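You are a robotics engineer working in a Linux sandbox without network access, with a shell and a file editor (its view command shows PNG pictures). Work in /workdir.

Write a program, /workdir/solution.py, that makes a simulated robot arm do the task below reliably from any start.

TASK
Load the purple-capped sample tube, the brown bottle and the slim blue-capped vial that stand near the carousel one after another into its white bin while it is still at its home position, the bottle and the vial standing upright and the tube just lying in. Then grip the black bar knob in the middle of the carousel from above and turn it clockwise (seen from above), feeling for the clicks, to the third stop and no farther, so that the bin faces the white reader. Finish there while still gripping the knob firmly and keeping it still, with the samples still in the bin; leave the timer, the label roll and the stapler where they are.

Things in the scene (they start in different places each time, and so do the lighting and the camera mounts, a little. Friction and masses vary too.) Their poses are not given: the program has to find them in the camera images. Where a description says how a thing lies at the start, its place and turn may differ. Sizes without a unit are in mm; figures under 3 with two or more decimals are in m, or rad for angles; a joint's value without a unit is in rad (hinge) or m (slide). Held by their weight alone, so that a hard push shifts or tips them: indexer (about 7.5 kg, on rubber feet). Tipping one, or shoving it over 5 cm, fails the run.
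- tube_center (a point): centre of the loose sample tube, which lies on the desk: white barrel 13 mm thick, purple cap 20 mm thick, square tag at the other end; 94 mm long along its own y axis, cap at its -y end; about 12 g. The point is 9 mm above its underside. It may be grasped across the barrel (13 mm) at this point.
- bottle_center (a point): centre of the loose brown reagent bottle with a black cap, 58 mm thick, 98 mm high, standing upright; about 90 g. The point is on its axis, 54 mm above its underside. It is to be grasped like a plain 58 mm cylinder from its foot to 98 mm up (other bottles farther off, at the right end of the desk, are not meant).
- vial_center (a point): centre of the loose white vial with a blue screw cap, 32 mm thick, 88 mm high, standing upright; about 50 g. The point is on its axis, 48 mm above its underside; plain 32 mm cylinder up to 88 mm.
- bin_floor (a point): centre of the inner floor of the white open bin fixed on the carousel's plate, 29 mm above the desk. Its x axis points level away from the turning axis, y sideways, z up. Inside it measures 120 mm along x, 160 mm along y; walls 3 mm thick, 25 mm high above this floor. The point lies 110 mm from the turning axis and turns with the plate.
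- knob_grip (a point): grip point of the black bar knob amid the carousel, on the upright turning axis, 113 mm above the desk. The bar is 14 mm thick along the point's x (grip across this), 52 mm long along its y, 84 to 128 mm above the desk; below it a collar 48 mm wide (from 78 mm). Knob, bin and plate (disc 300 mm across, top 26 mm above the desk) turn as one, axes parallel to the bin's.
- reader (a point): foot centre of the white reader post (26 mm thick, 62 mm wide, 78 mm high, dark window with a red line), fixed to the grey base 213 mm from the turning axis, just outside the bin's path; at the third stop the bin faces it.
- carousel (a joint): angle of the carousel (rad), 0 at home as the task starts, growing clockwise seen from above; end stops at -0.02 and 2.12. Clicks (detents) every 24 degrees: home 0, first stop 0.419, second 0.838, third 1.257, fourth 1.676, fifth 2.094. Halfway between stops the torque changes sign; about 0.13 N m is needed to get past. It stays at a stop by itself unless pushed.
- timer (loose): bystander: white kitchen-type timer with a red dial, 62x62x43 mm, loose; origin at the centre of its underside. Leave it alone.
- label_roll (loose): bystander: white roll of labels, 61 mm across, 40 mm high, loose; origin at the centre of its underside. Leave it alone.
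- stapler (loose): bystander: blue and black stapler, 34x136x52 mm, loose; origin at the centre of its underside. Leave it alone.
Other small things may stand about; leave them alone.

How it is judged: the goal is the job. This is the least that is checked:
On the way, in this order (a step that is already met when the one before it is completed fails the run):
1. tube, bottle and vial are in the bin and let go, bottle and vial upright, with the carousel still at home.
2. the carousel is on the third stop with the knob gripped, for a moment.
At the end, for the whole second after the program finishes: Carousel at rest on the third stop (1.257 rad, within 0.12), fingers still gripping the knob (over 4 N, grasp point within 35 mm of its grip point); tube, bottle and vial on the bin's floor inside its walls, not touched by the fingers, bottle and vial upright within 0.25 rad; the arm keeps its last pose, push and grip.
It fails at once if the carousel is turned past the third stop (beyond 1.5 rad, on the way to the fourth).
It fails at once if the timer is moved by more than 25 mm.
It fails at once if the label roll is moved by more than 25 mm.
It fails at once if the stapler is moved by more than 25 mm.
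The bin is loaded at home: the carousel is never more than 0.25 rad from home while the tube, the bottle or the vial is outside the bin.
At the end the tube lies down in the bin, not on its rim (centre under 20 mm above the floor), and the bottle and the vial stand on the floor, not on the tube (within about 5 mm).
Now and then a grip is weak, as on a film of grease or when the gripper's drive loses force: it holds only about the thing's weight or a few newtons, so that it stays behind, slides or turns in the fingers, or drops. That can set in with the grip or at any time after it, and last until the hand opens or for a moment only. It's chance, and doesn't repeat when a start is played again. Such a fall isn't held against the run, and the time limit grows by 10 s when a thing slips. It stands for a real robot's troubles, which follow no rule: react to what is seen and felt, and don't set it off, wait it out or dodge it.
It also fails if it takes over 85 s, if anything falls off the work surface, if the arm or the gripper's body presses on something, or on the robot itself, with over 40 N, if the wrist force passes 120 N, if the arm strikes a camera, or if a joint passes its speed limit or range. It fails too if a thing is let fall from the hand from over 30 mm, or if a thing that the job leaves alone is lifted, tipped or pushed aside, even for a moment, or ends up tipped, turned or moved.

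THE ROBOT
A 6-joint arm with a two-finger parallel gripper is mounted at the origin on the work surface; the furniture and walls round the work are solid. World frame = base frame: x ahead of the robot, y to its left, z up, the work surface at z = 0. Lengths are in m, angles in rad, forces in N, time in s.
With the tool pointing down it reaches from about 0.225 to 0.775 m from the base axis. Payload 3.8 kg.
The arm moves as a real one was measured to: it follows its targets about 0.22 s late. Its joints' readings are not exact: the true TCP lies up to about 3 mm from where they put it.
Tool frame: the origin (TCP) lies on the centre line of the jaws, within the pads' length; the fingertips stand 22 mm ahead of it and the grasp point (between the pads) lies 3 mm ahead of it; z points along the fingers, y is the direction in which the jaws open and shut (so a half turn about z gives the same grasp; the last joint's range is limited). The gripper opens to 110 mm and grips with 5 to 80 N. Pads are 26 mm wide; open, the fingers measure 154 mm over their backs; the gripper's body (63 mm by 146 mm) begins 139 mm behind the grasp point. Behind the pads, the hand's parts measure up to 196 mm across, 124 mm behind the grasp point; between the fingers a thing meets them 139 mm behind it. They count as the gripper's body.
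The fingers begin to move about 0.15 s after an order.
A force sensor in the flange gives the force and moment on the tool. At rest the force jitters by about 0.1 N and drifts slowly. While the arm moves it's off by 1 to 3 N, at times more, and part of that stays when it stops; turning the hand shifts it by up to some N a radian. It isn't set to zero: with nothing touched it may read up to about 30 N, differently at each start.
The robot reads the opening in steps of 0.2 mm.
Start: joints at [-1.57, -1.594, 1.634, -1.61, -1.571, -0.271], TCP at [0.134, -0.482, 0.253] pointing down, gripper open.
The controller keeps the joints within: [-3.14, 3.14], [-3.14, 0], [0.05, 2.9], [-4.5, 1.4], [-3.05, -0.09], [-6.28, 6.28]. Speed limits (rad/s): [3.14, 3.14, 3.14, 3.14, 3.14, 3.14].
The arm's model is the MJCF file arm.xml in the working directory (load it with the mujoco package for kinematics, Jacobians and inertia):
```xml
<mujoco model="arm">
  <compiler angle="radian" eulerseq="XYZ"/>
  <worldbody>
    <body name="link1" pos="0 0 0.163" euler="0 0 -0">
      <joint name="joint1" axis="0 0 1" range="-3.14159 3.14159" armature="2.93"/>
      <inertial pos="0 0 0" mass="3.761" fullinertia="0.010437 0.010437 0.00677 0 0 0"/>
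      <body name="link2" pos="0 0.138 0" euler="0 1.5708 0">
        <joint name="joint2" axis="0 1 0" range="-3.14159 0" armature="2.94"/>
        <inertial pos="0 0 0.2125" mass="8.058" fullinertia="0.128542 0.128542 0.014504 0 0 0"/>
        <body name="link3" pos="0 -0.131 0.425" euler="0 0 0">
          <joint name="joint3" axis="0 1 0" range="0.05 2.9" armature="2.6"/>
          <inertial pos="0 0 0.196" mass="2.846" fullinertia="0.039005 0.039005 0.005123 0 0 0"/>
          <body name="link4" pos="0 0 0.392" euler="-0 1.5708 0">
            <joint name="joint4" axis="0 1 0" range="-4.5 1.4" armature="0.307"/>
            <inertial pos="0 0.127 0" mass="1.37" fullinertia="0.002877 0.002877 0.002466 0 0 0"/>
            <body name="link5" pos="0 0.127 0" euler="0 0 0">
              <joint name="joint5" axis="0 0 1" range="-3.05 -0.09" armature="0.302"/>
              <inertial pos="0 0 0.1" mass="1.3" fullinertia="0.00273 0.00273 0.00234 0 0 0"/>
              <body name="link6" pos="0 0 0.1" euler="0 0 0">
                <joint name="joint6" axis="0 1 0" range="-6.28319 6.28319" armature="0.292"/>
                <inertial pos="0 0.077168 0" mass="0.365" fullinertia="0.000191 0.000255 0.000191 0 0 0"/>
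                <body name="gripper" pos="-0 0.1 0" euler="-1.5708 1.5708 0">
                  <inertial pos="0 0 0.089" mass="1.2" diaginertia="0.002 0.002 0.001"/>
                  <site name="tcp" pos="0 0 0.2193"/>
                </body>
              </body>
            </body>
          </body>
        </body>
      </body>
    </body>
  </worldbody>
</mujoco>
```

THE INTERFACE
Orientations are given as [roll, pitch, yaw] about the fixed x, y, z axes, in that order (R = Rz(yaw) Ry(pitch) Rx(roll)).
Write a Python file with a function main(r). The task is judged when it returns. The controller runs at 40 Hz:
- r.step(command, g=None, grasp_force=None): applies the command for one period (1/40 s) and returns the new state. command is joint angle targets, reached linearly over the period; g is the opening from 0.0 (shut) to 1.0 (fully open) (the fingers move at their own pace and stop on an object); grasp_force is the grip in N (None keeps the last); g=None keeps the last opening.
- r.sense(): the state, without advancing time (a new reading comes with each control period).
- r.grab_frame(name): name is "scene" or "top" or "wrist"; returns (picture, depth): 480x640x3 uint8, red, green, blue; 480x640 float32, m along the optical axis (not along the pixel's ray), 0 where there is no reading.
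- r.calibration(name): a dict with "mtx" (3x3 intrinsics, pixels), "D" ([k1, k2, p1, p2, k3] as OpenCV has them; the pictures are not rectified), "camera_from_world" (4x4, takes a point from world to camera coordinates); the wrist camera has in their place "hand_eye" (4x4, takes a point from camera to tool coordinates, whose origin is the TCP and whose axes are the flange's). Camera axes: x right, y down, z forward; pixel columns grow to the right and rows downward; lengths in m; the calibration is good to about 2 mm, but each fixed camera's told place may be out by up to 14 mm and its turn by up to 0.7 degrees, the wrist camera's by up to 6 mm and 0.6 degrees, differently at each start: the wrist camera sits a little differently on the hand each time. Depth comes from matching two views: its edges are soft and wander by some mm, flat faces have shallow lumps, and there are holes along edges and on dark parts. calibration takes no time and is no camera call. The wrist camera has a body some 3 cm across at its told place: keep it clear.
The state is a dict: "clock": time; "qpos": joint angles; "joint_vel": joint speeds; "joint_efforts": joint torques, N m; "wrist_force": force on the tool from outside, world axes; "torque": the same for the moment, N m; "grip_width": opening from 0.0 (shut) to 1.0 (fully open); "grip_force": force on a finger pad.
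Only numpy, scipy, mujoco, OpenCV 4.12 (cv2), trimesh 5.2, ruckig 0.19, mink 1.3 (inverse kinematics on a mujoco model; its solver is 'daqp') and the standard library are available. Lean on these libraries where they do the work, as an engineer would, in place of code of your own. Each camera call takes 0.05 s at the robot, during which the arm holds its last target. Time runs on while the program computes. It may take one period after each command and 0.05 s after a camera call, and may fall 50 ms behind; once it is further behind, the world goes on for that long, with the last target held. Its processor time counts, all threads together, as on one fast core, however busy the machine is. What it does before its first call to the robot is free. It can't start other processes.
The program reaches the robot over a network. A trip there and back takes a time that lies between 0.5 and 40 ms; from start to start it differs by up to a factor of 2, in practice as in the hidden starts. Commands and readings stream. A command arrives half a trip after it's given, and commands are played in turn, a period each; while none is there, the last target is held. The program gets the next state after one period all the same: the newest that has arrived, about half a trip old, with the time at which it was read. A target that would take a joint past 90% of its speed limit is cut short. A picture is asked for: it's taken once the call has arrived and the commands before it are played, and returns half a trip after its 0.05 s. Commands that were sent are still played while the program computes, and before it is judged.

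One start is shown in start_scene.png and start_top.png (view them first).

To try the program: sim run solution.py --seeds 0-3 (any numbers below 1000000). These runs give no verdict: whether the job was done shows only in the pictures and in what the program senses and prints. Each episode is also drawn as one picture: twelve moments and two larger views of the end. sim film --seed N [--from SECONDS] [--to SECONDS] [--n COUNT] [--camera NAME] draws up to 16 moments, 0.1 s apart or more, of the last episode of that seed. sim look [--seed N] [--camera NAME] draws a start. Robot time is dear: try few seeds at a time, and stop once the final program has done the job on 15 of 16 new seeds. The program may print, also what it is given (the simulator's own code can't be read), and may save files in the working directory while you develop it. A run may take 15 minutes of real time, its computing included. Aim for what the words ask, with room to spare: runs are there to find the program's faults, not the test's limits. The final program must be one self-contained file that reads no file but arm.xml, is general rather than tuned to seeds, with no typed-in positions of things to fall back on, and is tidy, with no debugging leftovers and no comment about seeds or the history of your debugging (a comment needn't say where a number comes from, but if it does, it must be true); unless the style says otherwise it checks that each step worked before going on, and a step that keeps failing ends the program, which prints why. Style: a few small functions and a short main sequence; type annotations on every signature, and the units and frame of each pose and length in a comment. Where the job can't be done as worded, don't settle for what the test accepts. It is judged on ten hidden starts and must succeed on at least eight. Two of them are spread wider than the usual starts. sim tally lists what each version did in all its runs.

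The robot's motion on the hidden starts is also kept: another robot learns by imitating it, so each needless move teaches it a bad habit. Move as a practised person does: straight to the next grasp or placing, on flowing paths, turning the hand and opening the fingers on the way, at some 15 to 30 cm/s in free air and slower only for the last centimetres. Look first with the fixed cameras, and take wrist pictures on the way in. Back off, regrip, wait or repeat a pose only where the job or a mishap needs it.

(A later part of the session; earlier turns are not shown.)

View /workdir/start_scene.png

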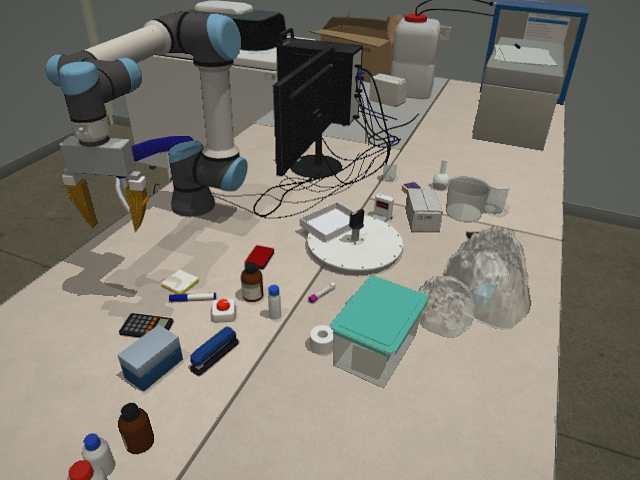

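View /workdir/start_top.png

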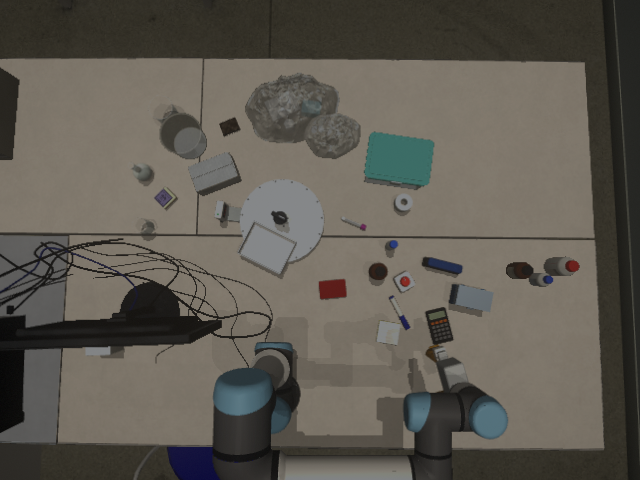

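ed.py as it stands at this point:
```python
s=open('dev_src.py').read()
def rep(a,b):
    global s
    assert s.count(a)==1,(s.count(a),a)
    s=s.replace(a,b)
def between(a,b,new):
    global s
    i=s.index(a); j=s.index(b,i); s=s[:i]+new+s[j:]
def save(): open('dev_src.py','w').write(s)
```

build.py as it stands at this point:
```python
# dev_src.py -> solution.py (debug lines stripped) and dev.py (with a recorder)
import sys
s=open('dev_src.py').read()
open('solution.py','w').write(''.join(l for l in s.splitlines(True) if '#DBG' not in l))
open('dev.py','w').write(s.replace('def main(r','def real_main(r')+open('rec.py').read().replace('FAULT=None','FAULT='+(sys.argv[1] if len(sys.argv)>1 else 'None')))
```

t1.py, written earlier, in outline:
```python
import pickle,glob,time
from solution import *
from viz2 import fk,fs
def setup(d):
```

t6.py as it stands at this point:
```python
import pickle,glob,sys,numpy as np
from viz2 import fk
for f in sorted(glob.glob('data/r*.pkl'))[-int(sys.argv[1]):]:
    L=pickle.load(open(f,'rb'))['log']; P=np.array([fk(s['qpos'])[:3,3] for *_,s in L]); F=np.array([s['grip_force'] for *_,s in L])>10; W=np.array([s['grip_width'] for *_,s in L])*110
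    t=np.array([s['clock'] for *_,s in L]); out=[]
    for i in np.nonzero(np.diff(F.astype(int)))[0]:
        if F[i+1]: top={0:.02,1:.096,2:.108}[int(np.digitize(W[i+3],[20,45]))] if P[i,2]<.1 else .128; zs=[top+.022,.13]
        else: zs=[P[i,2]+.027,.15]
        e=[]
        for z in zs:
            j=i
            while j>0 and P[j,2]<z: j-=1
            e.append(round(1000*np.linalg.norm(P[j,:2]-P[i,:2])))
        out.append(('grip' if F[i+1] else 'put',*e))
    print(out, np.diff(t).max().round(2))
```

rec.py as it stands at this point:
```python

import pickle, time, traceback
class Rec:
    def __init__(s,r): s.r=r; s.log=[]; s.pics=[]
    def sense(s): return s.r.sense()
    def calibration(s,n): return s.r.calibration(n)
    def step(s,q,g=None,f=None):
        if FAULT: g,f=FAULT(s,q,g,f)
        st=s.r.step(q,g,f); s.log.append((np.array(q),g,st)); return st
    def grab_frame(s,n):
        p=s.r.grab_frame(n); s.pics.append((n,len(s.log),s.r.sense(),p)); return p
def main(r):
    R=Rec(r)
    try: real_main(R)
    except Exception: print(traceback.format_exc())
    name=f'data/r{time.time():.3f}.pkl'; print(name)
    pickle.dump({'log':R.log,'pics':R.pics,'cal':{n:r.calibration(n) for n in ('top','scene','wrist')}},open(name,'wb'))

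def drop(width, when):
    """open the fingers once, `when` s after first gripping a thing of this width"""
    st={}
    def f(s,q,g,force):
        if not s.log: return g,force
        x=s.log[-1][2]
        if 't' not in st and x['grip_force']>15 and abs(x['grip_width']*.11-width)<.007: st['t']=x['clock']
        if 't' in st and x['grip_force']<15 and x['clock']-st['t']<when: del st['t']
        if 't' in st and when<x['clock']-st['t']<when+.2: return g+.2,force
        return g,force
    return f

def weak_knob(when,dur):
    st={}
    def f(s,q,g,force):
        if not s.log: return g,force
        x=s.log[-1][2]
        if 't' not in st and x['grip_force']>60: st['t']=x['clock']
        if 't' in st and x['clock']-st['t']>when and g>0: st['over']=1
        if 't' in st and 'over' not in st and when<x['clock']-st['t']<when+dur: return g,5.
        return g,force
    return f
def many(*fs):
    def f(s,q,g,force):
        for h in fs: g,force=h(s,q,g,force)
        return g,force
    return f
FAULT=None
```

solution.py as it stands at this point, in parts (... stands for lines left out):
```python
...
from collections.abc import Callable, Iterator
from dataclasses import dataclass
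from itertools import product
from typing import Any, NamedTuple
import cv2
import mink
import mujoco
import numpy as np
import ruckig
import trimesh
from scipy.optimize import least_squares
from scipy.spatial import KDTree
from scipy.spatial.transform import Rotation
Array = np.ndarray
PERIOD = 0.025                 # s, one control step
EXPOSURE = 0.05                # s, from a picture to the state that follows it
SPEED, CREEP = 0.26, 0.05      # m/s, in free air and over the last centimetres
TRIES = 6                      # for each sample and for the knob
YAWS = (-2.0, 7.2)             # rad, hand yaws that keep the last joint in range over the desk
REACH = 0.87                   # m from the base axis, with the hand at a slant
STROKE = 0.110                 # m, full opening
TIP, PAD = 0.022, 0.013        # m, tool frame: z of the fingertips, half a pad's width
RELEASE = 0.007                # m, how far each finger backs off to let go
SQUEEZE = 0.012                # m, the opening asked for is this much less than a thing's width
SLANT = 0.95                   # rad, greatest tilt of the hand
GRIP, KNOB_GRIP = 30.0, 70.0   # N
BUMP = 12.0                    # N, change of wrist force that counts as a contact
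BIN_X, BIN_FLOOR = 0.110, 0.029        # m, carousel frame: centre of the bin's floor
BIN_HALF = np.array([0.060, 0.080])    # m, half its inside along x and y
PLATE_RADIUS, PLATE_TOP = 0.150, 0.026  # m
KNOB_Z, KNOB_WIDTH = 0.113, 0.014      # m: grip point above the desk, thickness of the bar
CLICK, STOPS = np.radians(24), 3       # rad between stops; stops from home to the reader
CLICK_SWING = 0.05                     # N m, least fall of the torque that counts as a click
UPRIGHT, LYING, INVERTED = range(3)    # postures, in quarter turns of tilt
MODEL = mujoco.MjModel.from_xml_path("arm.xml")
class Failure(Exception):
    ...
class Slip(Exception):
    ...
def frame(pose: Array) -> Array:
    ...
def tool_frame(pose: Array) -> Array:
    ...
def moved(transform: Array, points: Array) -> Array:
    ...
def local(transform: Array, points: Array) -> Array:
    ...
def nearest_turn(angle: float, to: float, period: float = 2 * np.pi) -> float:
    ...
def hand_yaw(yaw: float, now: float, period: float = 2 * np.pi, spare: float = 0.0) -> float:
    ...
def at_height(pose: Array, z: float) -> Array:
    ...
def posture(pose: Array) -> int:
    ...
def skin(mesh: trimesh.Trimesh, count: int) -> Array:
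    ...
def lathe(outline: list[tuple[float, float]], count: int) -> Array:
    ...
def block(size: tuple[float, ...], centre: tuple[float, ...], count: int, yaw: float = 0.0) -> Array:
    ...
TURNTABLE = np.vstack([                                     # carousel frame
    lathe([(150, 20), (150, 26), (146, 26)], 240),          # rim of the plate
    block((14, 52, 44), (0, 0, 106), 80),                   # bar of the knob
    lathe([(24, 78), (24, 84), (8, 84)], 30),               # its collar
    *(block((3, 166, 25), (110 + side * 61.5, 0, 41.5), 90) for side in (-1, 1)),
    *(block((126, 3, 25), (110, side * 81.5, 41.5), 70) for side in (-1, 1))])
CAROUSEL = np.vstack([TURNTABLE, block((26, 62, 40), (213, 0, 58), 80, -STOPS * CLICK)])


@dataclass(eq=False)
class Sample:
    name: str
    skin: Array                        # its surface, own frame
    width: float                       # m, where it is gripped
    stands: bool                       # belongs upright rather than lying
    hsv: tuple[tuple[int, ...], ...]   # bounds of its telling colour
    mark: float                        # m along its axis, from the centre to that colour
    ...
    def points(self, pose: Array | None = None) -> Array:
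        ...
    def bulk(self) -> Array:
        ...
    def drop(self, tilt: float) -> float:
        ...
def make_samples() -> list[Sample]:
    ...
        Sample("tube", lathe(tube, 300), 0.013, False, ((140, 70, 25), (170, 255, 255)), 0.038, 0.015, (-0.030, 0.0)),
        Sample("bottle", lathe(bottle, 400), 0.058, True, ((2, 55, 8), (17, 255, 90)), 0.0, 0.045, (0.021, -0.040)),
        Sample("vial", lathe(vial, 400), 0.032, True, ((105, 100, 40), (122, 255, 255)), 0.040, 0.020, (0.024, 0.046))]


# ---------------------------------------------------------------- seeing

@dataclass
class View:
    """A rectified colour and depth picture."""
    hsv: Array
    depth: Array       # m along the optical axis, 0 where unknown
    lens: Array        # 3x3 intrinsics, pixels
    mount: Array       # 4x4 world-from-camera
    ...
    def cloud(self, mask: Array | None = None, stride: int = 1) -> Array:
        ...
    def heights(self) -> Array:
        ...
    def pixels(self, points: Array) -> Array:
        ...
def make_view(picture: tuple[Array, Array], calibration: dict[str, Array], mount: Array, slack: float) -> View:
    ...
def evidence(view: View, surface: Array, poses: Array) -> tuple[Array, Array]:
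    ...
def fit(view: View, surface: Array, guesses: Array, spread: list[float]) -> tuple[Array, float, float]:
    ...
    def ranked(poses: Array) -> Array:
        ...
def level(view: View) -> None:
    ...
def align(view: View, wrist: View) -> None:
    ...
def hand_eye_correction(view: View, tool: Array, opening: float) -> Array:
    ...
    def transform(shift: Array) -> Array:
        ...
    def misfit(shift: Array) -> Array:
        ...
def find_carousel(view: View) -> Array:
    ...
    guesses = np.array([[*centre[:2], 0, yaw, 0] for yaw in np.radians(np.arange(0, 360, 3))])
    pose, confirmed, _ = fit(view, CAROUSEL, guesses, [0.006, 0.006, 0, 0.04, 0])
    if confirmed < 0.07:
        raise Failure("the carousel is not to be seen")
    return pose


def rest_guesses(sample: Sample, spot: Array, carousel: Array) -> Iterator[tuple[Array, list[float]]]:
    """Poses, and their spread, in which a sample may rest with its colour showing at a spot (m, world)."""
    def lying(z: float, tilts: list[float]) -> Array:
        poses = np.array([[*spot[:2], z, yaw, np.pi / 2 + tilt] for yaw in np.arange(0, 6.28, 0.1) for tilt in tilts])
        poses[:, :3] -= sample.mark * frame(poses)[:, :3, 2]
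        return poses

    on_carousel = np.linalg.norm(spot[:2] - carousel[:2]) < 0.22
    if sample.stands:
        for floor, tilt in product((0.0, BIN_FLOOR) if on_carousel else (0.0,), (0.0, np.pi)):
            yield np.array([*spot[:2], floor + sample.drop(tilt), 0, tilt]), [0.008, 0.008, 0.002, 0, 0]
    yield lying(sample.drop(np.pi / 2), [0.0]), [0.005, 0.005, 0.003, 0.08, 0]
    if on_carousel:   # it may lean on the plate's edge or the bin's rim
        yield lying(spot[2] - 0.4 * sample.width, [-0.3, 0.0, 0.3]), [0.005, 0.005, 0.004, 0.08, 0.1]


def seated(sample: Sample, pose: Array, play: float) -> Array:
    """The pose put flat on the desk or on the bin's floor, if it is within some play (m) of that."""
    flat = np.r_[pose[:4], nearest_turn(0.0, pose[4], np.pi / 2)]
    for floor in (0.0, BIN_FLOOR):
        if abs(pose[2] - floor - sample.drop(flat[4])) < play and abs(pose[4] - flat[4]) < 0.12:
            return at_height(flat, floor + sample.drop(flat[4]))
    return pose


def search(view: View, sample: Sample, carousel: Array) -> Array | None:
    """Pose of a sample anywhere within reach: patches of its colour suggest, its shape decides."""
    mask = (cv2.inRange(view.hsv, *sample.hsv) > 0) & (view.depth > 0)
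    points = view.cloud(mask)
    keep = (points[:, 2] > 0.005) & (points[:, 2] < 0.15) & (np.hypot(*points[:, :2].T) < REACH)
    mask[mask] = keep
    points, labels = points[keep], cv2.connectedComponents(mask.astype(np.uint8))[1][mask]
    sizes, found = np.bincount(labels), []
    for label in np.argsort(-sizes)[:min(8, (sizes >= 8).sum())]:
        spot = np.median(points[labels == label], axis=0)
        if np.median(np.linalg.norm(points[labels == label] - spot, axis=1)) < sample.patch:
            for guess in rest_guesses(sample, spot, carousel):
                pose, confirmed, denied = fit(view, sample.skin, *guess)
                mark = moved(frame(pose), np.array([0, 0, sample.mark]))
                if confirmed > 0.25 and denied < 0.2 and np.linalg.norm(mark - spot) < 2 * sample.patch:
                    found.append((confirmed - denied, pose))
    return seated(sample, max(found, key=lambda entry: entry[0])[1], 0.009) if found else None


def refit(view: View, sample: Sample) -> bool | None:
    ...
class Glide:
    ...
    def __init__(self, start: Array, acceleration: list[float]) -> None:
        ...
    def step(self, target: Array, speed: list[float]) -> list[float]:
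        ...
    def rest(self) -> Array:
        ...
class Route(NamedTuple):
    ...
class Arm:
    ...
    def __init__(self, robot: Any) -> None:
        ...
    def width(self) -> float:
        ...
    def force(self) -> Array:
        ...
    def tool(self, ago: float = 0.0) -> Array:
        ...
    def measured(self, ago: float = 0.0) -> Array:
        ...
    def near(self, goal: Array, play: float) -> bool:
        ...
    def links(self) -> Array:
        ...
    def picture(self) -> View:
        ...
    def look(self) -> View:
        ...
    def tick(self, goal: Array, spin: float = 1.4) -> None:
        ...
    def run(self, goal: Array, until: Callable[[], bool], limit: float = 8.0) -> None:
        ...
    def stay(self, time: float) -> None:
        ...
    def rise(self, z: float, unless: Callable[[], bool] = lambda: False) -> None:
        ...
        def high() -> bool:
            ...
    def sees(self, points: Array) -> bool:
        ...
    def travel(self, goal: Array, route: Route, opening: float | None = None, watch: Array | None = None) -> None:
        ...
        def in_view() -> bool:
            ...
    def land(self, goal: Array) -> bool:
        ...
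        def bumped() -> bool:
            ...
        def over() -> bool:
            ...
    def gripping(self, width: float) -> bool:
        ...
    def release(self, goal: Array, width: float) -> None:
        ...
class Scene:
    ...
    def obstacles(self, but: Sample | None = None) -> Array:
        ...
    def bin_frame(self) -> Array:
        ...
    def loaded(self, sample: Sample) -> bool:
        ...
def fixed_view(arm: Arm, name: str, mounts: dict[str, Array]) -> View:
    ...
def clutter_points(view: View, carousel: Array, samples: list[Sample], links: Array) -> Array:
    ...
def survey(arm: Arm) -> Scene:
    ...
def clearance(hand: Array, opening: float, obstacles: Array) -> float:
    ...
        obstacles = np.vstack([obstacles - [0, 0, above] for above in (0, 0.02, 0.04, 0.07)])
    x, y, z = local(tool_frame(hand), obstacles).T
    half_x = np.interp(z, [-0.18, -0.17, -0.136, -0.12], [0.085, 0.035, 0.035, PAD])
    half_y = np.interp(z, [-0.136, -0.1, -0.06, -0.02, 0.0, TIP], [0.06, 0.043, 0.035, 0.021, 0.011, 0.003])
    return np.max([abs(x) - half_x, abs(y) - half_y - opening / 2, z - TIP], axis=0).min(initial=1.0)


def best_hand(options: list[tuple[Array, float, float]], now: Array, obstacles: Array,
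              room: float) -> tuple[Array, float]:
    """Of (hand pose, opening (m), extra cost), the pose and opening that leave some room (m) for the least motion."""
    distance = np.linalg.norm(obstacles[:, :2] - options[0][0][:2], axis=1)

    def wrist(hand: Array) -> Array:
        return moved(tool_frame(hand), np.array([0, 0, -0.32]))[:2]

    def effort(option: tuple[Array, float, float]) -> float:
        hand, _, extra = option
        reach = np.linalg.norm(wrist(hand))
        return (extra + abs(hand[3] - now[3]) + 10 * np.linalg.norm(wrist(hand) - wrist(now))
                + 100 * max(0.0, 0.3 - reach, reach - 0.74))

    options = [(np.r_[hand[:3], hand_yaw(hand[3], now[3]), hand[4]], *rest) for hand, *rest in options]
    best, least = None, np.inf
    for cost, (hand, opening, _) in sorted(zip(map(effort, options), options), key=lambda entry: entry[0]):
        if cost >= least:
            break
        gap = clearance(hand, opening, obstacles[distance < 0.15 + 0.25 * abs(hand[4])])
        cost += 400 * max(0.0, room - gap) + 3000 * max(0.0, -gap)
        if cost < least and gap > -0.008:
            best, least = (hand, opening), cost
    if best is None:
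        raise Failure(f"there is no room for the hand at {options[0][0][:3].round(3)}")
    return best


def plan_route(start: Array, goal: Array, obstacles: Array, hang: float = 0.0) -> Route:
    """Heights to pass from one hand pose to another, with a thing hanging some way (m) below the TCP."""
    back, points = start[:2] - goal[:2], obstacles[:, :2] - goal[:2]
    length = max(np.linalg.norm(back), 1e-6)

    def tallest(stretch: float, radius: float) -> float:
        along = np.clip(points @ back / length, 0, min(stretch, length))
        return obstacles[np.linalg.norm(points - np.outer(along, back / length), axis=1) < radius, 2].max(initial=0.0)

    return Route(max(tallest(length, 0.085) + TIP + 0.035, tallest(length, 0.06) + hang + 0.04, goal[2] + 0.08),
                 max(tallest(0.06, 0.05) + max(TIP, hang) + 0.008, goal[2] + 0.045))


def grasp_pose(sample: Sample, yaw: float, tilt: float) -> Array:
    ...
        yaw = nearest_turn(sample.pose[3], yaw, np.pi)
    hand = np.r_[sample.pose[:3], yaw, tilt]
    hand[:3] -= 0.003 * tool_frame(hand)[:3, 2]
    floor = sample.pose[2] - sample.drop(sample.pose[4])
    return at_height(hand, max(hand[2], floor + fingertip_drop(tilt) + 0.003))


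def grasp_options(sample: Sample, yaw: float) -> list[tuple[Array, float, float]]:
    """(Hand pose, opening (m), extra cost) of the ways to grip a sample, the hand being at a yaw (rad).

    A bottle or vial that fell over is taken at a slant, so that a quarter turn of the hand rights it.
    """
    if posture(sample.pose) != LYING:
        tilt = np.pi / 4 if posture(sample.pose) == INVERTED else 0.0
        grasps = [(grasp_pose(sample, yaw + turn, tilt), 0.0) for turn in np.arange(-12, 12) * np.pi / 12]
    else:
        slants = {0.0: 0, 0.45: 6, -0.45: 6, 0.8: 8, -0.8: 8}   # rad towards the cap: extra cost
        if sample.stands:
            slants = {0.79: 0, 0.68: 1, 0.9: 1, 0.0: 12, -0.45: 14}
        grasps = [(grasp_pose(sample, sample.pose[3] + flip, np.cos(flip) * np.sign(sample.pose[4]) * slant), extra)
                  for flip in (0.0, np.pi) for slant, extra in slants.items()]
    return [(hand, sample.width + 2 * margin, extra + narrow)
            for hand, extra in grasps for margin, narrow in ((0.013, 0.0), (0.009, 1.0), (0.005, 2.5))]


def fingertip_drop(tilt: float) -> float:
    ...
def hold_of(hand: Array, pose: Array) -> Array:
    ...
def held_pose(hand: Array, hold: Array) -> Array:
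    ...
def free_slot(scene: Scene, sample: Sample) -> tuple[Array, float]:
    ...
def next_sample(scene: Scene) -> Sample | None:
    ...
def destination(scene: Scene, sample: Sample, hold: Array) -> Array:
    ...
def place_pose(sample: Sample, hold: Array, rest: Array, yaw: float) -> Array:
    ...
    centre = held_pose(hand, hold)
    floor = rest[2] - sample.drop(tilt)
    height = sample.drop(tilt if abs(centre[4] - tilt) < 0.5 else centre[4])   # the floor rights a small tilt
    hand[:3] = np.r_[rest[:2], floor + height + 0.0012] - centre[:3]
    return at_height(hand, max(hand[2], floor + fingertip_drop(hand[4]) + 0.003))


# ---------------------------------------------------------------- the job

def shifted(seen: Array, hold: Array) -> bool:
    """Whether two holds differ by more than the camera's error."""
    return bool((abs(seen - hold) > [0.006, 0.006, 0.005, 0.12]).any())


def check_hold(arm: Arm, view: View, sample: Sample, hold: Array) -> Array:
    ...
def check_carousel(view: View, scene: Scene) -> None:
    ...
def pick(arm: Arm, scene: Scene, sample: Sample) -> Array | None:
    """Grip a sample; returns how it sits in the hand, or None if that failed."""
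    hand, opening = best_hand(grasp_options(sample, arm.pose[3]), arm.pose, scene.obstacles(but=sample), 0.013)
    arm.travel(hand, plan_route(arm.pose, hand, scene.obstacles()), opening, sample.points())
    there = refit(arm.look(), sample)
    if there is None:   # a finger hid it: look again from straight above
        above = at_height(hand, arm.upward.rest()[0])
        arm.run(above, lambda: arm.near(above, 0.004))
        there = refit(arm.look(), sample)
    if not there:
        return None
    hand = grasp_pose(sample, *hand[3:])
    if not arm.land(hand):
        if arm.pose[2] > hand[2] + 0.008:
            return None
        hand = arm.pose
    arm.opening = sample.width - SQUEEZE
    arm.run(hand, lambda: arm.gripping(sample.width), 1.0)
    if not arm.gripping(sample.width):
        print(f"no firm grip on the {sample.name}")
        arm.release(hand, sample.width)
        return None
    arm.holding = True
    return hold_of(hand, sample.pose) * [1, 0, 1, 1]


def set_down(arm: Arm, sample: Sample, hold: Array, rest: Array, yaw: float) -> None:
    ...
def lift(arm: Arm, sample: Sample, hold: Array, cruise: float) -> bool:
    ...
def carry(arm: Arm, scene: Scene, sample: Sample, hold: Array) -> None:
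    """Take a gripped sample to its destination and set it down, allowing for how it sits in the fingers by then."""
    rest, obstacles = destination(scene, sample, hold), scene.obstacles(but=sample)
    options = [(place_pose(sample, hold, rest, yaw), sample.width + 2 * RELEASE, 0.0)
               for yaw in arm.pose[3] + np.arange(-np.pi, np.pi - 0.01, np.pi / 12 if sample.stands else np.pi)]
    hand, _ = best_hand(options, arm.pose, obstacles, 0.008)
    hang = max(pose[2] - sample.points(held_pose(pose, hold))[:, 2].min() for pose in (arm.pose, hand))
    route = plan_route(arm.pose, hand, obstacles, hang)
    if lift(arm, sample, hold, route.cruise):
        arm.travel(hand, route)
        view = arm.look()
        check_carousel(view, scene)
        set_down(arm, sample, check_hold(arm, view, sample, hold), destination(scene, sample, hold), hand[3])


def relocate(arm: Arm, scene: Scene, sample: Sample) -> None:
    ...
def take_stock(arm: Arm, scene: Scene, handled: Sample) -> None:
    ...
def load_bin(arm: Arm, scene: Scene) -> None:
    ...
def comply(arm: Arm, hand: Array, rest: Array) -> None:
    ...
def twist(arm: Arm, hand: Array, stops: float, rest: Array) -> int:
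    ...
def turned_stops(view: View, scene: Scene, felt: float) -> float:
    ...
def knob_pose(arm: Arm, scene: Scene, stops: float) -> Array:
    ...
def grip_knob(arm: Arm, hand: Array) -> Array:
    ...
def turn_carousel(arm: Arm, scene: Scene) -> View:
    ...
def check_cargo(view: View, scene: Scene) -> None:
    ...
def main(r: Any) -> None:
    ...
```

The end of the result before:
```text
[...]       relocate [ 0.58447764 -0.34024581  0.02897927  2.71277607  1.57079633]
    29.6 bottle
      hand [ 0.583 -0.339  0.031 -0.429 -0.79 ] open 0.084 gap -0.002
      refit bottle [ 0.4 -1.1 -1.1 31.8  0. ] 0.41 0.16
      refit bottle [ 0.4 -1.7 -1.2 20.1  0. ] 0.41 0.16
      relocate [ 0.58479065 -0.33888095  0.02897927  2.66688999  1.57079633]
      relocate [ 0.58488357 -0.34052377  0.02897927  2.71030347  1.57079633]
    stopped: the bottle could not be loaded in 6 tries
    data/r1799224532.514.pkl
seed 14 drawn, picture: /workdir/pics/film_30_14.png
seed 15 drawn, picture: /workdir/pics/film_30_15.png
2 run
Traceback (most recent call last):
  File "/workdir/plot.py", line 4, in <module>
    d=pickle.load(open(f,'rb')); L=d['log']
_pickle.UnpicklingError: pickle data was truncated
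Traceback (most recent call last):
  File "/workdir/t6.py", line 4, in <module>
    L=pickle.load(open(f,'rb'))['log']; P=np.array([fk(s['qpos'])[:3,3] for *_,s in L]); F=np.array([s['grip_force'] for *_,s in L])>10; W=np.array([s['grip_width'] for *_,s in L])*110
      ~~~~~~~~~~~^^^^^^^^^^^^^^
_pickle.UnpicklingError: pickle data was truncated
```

```bash
cd /workdir; rm data/r1799224491.167.pkl data/r1799224532.514.pkl; sed -i "s/'pics':R.pics,/'pics':R.pics[:26],/" rec.py; python - <<'E'
from ed import *
between("def rest_guesses(","def seated(",'''def rest_fits(view: View, sample: Sample, spot: Array, carousel: Array) -> Iterator[tuple[Array, float, float]]:
    """Fits of each way in which a sample may rest with its colour showing at a spot (m, world)."""
    on_carousel = np.linalg.norm(spot[:2] - carousel[:2]) < 0.22
    if sample.stands:
        for floor, tilt in product((0.0, BIN_FLOOR) if on_carousel else (0.0,), (0.0, np.pi)):
            standing = np.array([*spot[:2], floor + sample.drop(tilt), 0, tilt])
            yield fit(view, sample.skin, standing, [0.008, 0.008, 0.002, 0, 0])
    flat, leaning = (sample.drop(np.pi / 2), 0.0), (spot[2] - 0.4 * sample.width, 0.3)   # height (m), lean (rad)
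    for z, lean in [flat, leaning] if on_carousel else [flat]:
        spread = [0.005, 0.005, 0.003, 0.08, lean / 3]
        poses = np.array([[*spot[:2], z, yaw, np.pi / 2 + tilt]
                          for yaw in np.arange(0, 2 * np.pi, 0.1) for tilt in {-lean, 0.0, lean}])
        poses[:, :3] -= sample.mark * frame(poses)[:, :3, 2]
        pose = fit(view, sample.skin, poses, spread)[0]
        along = np.outer(np.arange(-0.04, 0.041, 0.005), np.r_[frame(pose)[:3, 2], 0, 0])
        for ends in (pose, np.r_[pose[:3], pose[3] + np.pi, np.pi - pose[4]]):   # the cap may be at either end
            yield fit(view, sample.skin, ends + along, spread)


''')
rep('''            for guess in rest_guesses(sample, spot, carousel):
                pose, confirmed, denied = fit(view, sample.skin, *guess)
''','''            for pose, confirmed, denied in rest_fits(view, sample, spot, carousel):
''')
between("def best_hand(","def plan_route(",'''def wrist_spot(hand: Array) -> Array:
    """Where the wrist is (m, world x and y) at a hand pose."""
    return moved(tool_frame(hand), np.array([0, 0, -0.32]))[:2]


def trouble(hand: Array, opening: float, obstacles: Array, room: float) -> float:
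    """Cost of a hand pose and opening (m) for lack of room (m) or reach; infinite if the hand can't be there."""
    near = np.linalg.norm(obstacles[:, :2] - hand[:2], axis=1) < 0.15 + 0.25 * abs(hand[4])
    gap, reach = clearance(hand, opening, obstacles[near]), np.linalg.norm(wrist_spot(hand))
    if gap < -0.008 or reach > 0.79:
        return np.inf
    return 400 * max(0.0, room - gap) + 3000 * max(0.0, -gap) + 100 * max(0.0, 0.3 - reach, reach - 0.74)


def best_hand(options: list[Option], now: Array, obstacles: Array, room: float) -> Option:
    """The option that leaves some room (m) around the hand for the least motion from its present pose."""
    def effort(option: Option) -> float:
        travel = np.linalg.norm(wrist_spot(option.hand) - wrist_spot(now))
        return option.cost + abs(option.hand[3] - now[3]) + 10 * travel

    for option in options:
        option.hand[3] = hand_yaw(option.hand[3], now[3])
    best, least = None, np.inf
    for option in sorted(options, key=effort):
        if effort(option) >= least:
            break
        if (cost := effort(option) + trouble(option.hand, option.opening, obstacles, room)) < least:
            best, least = option, cost
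    if best is None:
        raise Failure(f"there is no room for the hand at {options[0].hand[:3].round(3)}")
    print(f"  hand {np.round(best[0], 3)} open {best[1]:.3f} cost {best[2]:.1f} gap {clearance(*best[:2], obstacles):.3f}")  #DBG
    return best


''')
rep('''@dataclass
class Scene:''','''class Option(NamedTuple):
    hand: Array      # pose at which to grip or let go
    opening: float   # m, of the fingers there
    cost: float      # how much less it is liked, as so many rad of turning the hand


@dataclass
class Scene:''')
rep('''-> list[tuple[Array, float, float]]:
    """(Hand pose, opening (m), extra cost) of the ways to grip a sample, the hand being at a yaw (rad).''','''-> list[Option]:
    """The ways to grip a sample, the hand being at a yaw (rad).''')
rep("return [(hand, sample.width + 2 * margin, extra + narrow)","return [Option(hand, sample.width + 2 * margin, extra + narrow)")
rep("    hand, opening = best_hand(grasp_options","    hand, opening, _ = best_hand(grasp_options")
between("    rest, obstacles = destination(","    hang = max(",'''    obstacles = scene.obstacles(but=sample)
    options = place_options(sample, hold, destination(scene, sample, hold), arm.pose[3], obstacles)
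    hand = best_hand(options, arm.pose, obstacles, 0.008).hand
''')
rep('''# ---------------------------------------------------------------- the job''','''def place_options(sample: Sample, hold: Array, rest: Array, yaw: float, obstacles: Array) -> list[Option]:
    """The ways to set a held sample down at a pose of rest, the hand being at a yaw (rad)."""
    options, opening = [], sample.width + 2 * RELEASE
    for turn in np.arange(-12, 12, 1 if sample.stands else 12) * np.pi / 12:
        hand, cost = place_pose(sample, hold, rest, yaw + turn), 0.0
        if sample.stands and posture(rest) == LYING:   # leave it so that it can be taken at a slant next
            cost = trouble(np.r_[rest[:3], hand[3], np.copysign(np.pi / 4, hold[3])], opening, obstacles, 0.02)
        options.append(Option(hand, opening, min(cost, 100.0)))
    return options


# ---------------------------------------------------------------- the job''')
save()
E
python build.py "many(drop(.058,1.0),drop(.030,1.0))"; cat > t7.py <<'E'
from t1 import *
class A:
    def __init__(s,d): s.d=d
    def sense(s): return s.d['state']
    def calibration(s,n): return s.d[n+'_cal']
    def grab_frame(s,n): return s.d[n]
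for f in fs:
    d=pickle.load(open(f,'rb')); t=time.process_time(); arm=Arm(A(d)); sc=survey(arm); ob=sc.obstacles()
    o=best_hand(grasp_options(sc.samples[0],arm.pose[3]),arm.pose,sc.obstacles(sc.samples[0]),.013)
    c=sc.clutter; k=(c[:,2]>.15)&(c[:,1]<.1)&(c[:,0]<.7)
    print(*[s.pose for s in sc.samples],plan_route(arm.pose,o.hand,ob),k.sum(),c[k][:2],round(time.process_time()-t,2))
E
OMP_NUM_THREADS=1 python t7.py;  sim run dev.py --seeds 14-15 | grep -v "^      \(swing\|grip\)"; python t6.py 2
```

```text
[ 0.642 -0.293  0.009  5.826  1.571] [ 0.428 -0.334  0.054  0.     0.   ] [ 0.482 -0.405  0.048  0.     0.   ] Route(cruise=np.float64(0.165), hover=np.float64(0.06999999999999999)) 1945 [[0.213 0.023 0.538]
 [0.213 0.021 0.54 ]] 1.28
[ 0.445 -0.299  0.009  1.83   1.571] [ 0.491 -0.522  0.054  0.     0.   ] [ 0.59  -0.374  0.048  0.     0.   ] Route(cruise=np.float64(0.105), hover=np.float64(0.06999999999999999)) 1830 [[0.199 0.044 0.495]
 [0.201 0.04  0.504]] 1.45
[ 0.614 -0.231  0.009  3.864  1.571] [ 0.474 -0.5    0.054  0.     0.   ] [ 0.451 -0.229  0.048  0.     0.   ] Route(cruise=np.float64(0.153), hover=np.float64(0.06999999999999999)) 1700 [[0.201 0.036 0.495]
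 [0.203 0.031 0.506]] 1.67
[ 0.532 -0.372  0.009  4.654  1.571] [ 0.657 -0.307  0.054  0.     0.   ] [ 0.392 -0.296  0.048  0.     0.   ] Route(cruise=np.float64(0.105), hover=np.float64(0.06999999999999999)) 1731 [[0.203 0.048 0.512]
 [0.207 0.041 0.531]] 0.96
[ 0.582 -0.306  0.009  4.201  1.571] [ 0.356 -0.311  0.054  0.     0.   ] [ 0.478 -0.44   0.048  0.     0.   ] Route(cruise=np.float64(0.165), hover=np.float64(0.06999999999999999)) 1662 [[0.205 0.047 0.504]
 [0.205 0.045 0.505]] 1.47
[ 0.442 -0.324  0.009  2.161  1.571] [ 0.443 -0.454  0.054  0.     0.   ] [ 0.591 -0.238  0.048  0.     0.   ] Route(cruise=np.float64(0.105), hover=np.float64(0.06999999999999999)) 1966 [[0.203 0.032 0.49 ]
 [0.204 0.043 0.498]] 1.2
[ 0.487 -0.445  0.009  2.499  1.571] [ 0.633 -0.339  0.054  0.     0.   ] [ 0.455 -0.313  0.048  0.     0.   ] Route(cruise=np.float64(0.10889089106456301), hover=np.float64(0.07133926747848426)) 1649 [[0.204 0.032 0.518]
 [0.206 0.028 0.524]] 1.29
[ 0.41  -0.491  0.009  1.02   1.571] [ 0.63  -0.337  0.054  0.     0.   ] [ 0.493 -0.23   0.048  0.     0.   ] Route(cruise=np.float64(0.11403477533948064), hover=np.float64(0.08433426684954567)) 1716 [[0.198 0.043 0.517]
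 [0.198 0.041 0.517]] 1.03
[ 0.395 -0.297  0.009  5.86   1.571] [ 0.606 -0.304  0.054  0.     0.   ] [ 0.503 -0.387  0.048  0.     0.   ] Route(cruise=np.float64(0.105), hover=np.float64(0.06999999999999999)) 1771 [[0.205 0.052 0.501]
 [0.206 0.049 0.506]] 1.36
[ 0.608 -0.34   0.009  2.308  1.571] [ 0.492 -0.515  0.054  0.     0.   ] [ 0.44  -0.29   0.048  0.     0.   ] Route(cruise=np.float64(0.153), hover=np.float64(0.06999999999999999)) 1873 [[0.212 0.018 0.532]
 [0.213 0.015 0.534]] 1.51
seed 14: ran (51.3 s, 1.35 s of it while the program computed)
  peaks (forces smoothed over 0.04 s; joint_speed as a share of its limit): {'wrist_N': 7.23, 'joint_speed': 0.48}
  printed:
      tube [ 0.634 -0.275  0.009  6.227  1.571]
      bottle [ 0.494 -0.449  0.054  0.     0.   ]
      vial [ 0.445 -0.384  0.048  0.     0.   ]
    0.1 tube
      hand [ 0.634 -0.275  0.025  3.086 -0.   ] open 0.039 cost 0.0 gap 0.038
      refit tube [ 5.8  1.2 -0.2  4.8  0. ] 0.64 0.00
      hand [ 0.531 -0.019  0.055  4.258  0.   ] open 0.027 cost 0.0 gap 0.006
      hold [ 1.   0.9  0.5 -6.9] 0.43 0.00
      carousel [ 7.2  0.1  0.  14.4  0. ] 0.31 0.07
      hold [ 1.  -0.1  0.6  0.3] 0.42 0.00
      refit tube [-0.7 -0.8  0.9 10.3  0. ] 0.69 0.00
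    8.6 bottle
      hand [ 0.494 -0.449  0.057  4.534  0.   ] open 0.084 cost 0.0 gap 0.026
      refit bottle [4.3 0.6 2.1 0.  0. ] 0.56 0.00
      hand [0.509 0.037 0.087 4.534 0.   ] open 0.072 cost 0.0 gap 0.012
      hold [-2.1  0.7 -1.   7.5] 0.46 0.00
    the bottle slipped from the fingers
      refit bottle [ 2.8 -6.6 -1.6  0.   0. ] 0.01 0.00
      relocate [ 0.59691886 -0.34805287  0.02897927  6.27814937  1.57079633]
      relocate [ 0.60462636 -0.34790674  0.02897927  6.28270804  1.57079633]
      relocate [ 0.59655713 -0.34799725  0.02897927  6.26912734  1.57079633]
      relocate [ 0.59732301 -0.34777211  0.02897927  6.27584744  1.57079633]
    16.3 bottle
      hand [ 0.597 -0.348  0.032  3.134 -0.   ] open 0.084 cost 12.0 gap 0.032
      refit bottle [ 6.9  0.6  0.6 13.2  0. ] 0.46 0.00
      hand [ 0.529 -0.317  0.033  4.456  0.   ] open 0.072 cost 0.0 gap 0.057
      hold [ 0.3 -0.7 -1.1  1.2] 0.49 0.00
      carousel [-0.1  0.7  0.   3.4  0. ] 0.08 0.00
      hold [ 1.2 -0.6 -1.1  3. ] 0.50 0.00
      refit bottle [-0.6 -0.7  1.1 21.8  0. ] 0.58 0.00
      refit tube [ 1.6 -2.3 -0.2 -8.1  0. ] 0.00 0.00
    22.2 bottle
      hand [ 0.529 -0.316  0.031  4.478 -0.79 ] open 0.084 cost 0.0 gap 0.022
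      refit bottle [ 1.   0.7  0.9 -4.4  0. ] 0.56 0.00
      hand [0.509 0.035 0.086 4.997 0.781] open 0.072 cost 0.0 gap 0.011
      hold [ 0.4 -0.8 -0.3  8.4] 0.47 0.00
      carousel [ 2.2 -0.5  0.  -0.8  0. ] 0.13 0.02
      hold [ 0.3 -0.5 -0.2  8.5] 0.47 0.00
      refit bottle [ 0.2 -0.3  1.9  0.   0. ] 0.53 0.00
      refit tube [ -2.3  -0.1   0.7 -28.    0. ] 0.31 0.00
    29.4 vial
      hand [ 0.445 -0.384  0.051  4.997  0.   ] open 0.058 cost 0.0 gap 0.024
      refit vial [ 5.3 -0.4  1.2  0.   0. ] 0.63 0.02
      hand [ 0.472 -0.039  0.081  4.997  0.   ] open 0.046 cost 0.0 gap 0.009
      hold [-1.2  2.1 -0.2 28.9] 0.38 0.02
    the vial slipped from the fingers
      refit vial [-2.3 -0.9 -0.3  0.   0. ] 0.00 0.00
      relocate [ 0.43119104 -0.2447437   0.01598857  1.88689952  1.57079633]
      relocate [ 0.43004857 -0.24526515  0.01598857  1.88163575  1.57079633]
    35.6 vial
      hand [ 0.429 -0.243  0.028  5.023 -0.79 ] open 0.058 cost 0.0 gap -0.036
      refit vial [ -0.   -1.4  -0.3 -34.5   0. ] 0.57 0.02
      hand [ 0.475 -0.051  0.08   4.989  0.781] open 0.046 cost 0.0 gap 0.011
      hold [ -1.3   0.6  -0.5 -35.2] 0.47 0.02
      carousel [-0.1 -0.3  0.  -8.9  0. ] 0.26 0.05
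      hold [ -1.6   0.8   0.1 -22.7] 0.47 0.01
      refit vial [0.8 1.4 2.  0.  0. ] 0.62 0.01
      refit tube [-0.6  0.4  1.5 11.1  0. ] 0.20 0.00
      refit bottle [-1.2  1.   1.4  0.   0. ] 0.49 0.00
      carousel [-0.7 -0.2  0.   5.   0. ] 0.32 0.08
      turned [   -1     1     0 -1256     0] 0.27 0.07
    3 clicks felt, the carousel is 3.00 stops from home
      refit tube [ -2.3  -0.2  -0.1 -19.2   0. ] 0.61 0.00
      refit bottle [ 0.9 -0.4  0.1  0.   0. ] 0.54 0.00
      refit vial [-2.3 -0.8  0.6  0.   0. ] 0.60 0.01
    done: the bin is loaded and faces the reader
    data/r1799224883.938.pkl
seed 15: ran (47.27 s, 0.86 s of it while the program computed)
  peaks (forces smoothed over 0.04 s; joint_speed as a share of its limit): {'wrist_N': 9.24, 'joint_speed': 0.59}
  printed:
      tube [ 0.61  -0.339  0.009  0.416  1.571]
      bottle [ 0.498 -0.403  0.054  0.     0.   ]
      vial [ 0.443 -0.465  0.048  0.     0.   ]
    0.1 tube
      hand [ 0.61  -0.339  0.025  0.416  0.   ] open 0.039 cost 0.0 gap 0.027
      refit tube [ 6.3  0.1 -1.  10.   0. ] 0.62 0.00
      hand [ 0.499 -0.022  0.055  0.945  0.   ] open 0.027 cost 0.0 gap 0.006
      hold [-1.4  1.2  1.4 -7. ] 0.31 0.00
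      carousel [ 3.9  1.3  0.  19.1  0. ] 0.23 0.06
      hold [ -1.6  -1.    5.2 -24.9] 0.28 0.00
      refit tube [ 1.9 -0.5  1.   0.5  0. ] 0.64 0.00
    8.9 bottle
      hand [ 0.498 -0.403  0.057  0.964  0.   ] open 0.084 cost 0.0 gap 0.032
      refit bottle [2.6 0.7 1.2 0.  0. ] 0.58 0.00
      hand [0.483 0.04  0.087 0.964 0.   ] open 0.072 cost 0.0 gap 0.012
      hold [  1.2   1.5  -0.3 -11. ] 0.42 0.00
    the bottle slipped from the fingers
      refit bottle [-23.2 -26.9  -2.2   0.    0. ] 0.00 0.00
      relocate [ 0.48380319 -0.30502223  0.054       0.          0.        ]
      relocate [ 0.48389331 -0.30502001  0.054       0.          0.        ]
    15.6 bottle
      hand [ 0.484 -0.305  0.057  0.964  0.   ] open 0.084 cost 0.0 gap 0.075
      refit bottle [ 0.2 -1.   1.1  0.   0. ] 0.57 0.00
      hand [0.483 0.04  0.087 0.964 0.   ] open 0.072 cost 0.0 gap 0.012
      hold [ 0.7  1.2 63.8 15.4] 0.52 0.00
    the grip on the bottle gave way as it was lifted
      refit bottle [ 1.2 -0.1  1.2  0.   0. ] 0.59 0.00
      refit tube [ 1.6 -2.3 -0.2 -8.1  0. ] 0.00 0.00
    19.2 bottle
      hand [ 0.485 -0.306  0.057  0.964  0.   ] open 0.084 cost 0.0 gap 0.077
      refit bottle [-0.8  0.7  1.3  0.   0. ] 0.58 0.00
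      hand [0.483 0.04  0.087 0.964 0.   ] open 0.072 cost 0.0 gap 0.012
      hold [-0.5  1.  -1.3  2.4] 0.43 0.00
      carousel [ 0.9 -0.1  0.   5.3  0. ] 0.28 0.07
      hold [-0.3  1.  -1.3 -5.7] 0.43 0.00
      refit bottle [ 1.2 -0.3  1.8  0.   0. ] 0.51 0.00
      refit tube [ -1.4  -1.5   0.7 -22.2   0. ] 0.52 0.01
    24.7 vial
      hand [ 0.443 -0.465  0.051  0.964  0.   ] open 0.058 cost 0.0 gap 0.020
      refit vial [4.3 4.1 0.8 0.  0. ] 0.66 0.01
      hand [ 0.432 -0.03   0.081  0.964  0.   ] open 0.046 cost 0.0 gap 0.010
      hold [ 1.   0.4  0.3 39.1] 0.34 0.01
    the vial slipped from the fingers
      refit vial [-2.5 -2.7 -8.5  0.   0. ] 0.00 0.86
      relocate [ 0.41757968 -0.33463266  0.01598857  1.91848952  1.57079633]
      relocate [ 0.4178641  -0.33505773  0.01598857  1.91884744  1.57079633]
    31.5 vial
      hand [ 0.417 -0.333  0.028  1.919  0.79 ] open 0.050 cost 1.0 gap -0.010
      refit vial [-0.2 -1.5 -0.1 -1.9  0. ] 0.53 0.01
      hand [ 0.427 -0.04   0.08   1.132 -0.781] open 0.046 cost 0.0 gap 0.012
      hold [ 1.  -0.6 -0.5 21.3] 0.41 0.00
      carousel [ 0.3 -1.4  0.  -9.6  0. ] 0.32 0.07
      hold [ 0.1  0.2  0.  26. ] 0.41 0.00
      refit vial [ 1.9 -0.   1.4  0.   0. ] 0.55 0.01
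      refit tube [  1.8   1.    1.4 -18.3   0. ] 0.53 0.00
      refit bottle [-0.6 -1.3  2.   0.   0. ] 0.19 0.00
      carousel [-0.5  0.1  0.  -4.2  0. ] 0.37 0.06
      turned [   -1     1     0 -1249     0] 0.29 0.05
    3 clicks felt, the carousel is 2.98 stops from home
      refit tube [ -0.1   1.8  -0.3 -12.4   0. ] 0.48 0.00
      refit bottle [-1.6  1.8 -0.8 -0.   0. ] 0.44 0.00
      refit vial [ 0.9  1.9 -0.2  0.   0. ] 0.64 0.01
    done: the bin is loaded and faces the reader
    data/r1799224945.918.pkl
seed 14 drawn, picture: /workdir/pics/film_32_14.png
seed 15 drawn, picture: /workdir/pics/film_32_15.png
2 run
[('grip', 0, 15), ('put', 0, 2), ('grip', 2, 2), ('put', 234, 0), ('grip', 59, 59), ('put', 1, 48), ('grip', 40, 40), ('put', 1, 7), ('grip', 2, 3), ('put', 315, 0), ('grip', 21, 35), ('put', 1, 5), ('grip', 1, 0)] 0.44
[('grip', 0, 1), ('put', 0, 19), ('grip', 19, 1), ('put', 0, 2), ('grip', 1, 1), ('put', 209, 0), ('grip', 1, 1), ('put', 0, 4), ('grip', 1, 1), ('put', 1, 6), ('grip', 1, 2), ('put', 297, 0), ('grip', 23, 40), ('put', 1, 6), ('grip', 1, 0)] 0.46
```

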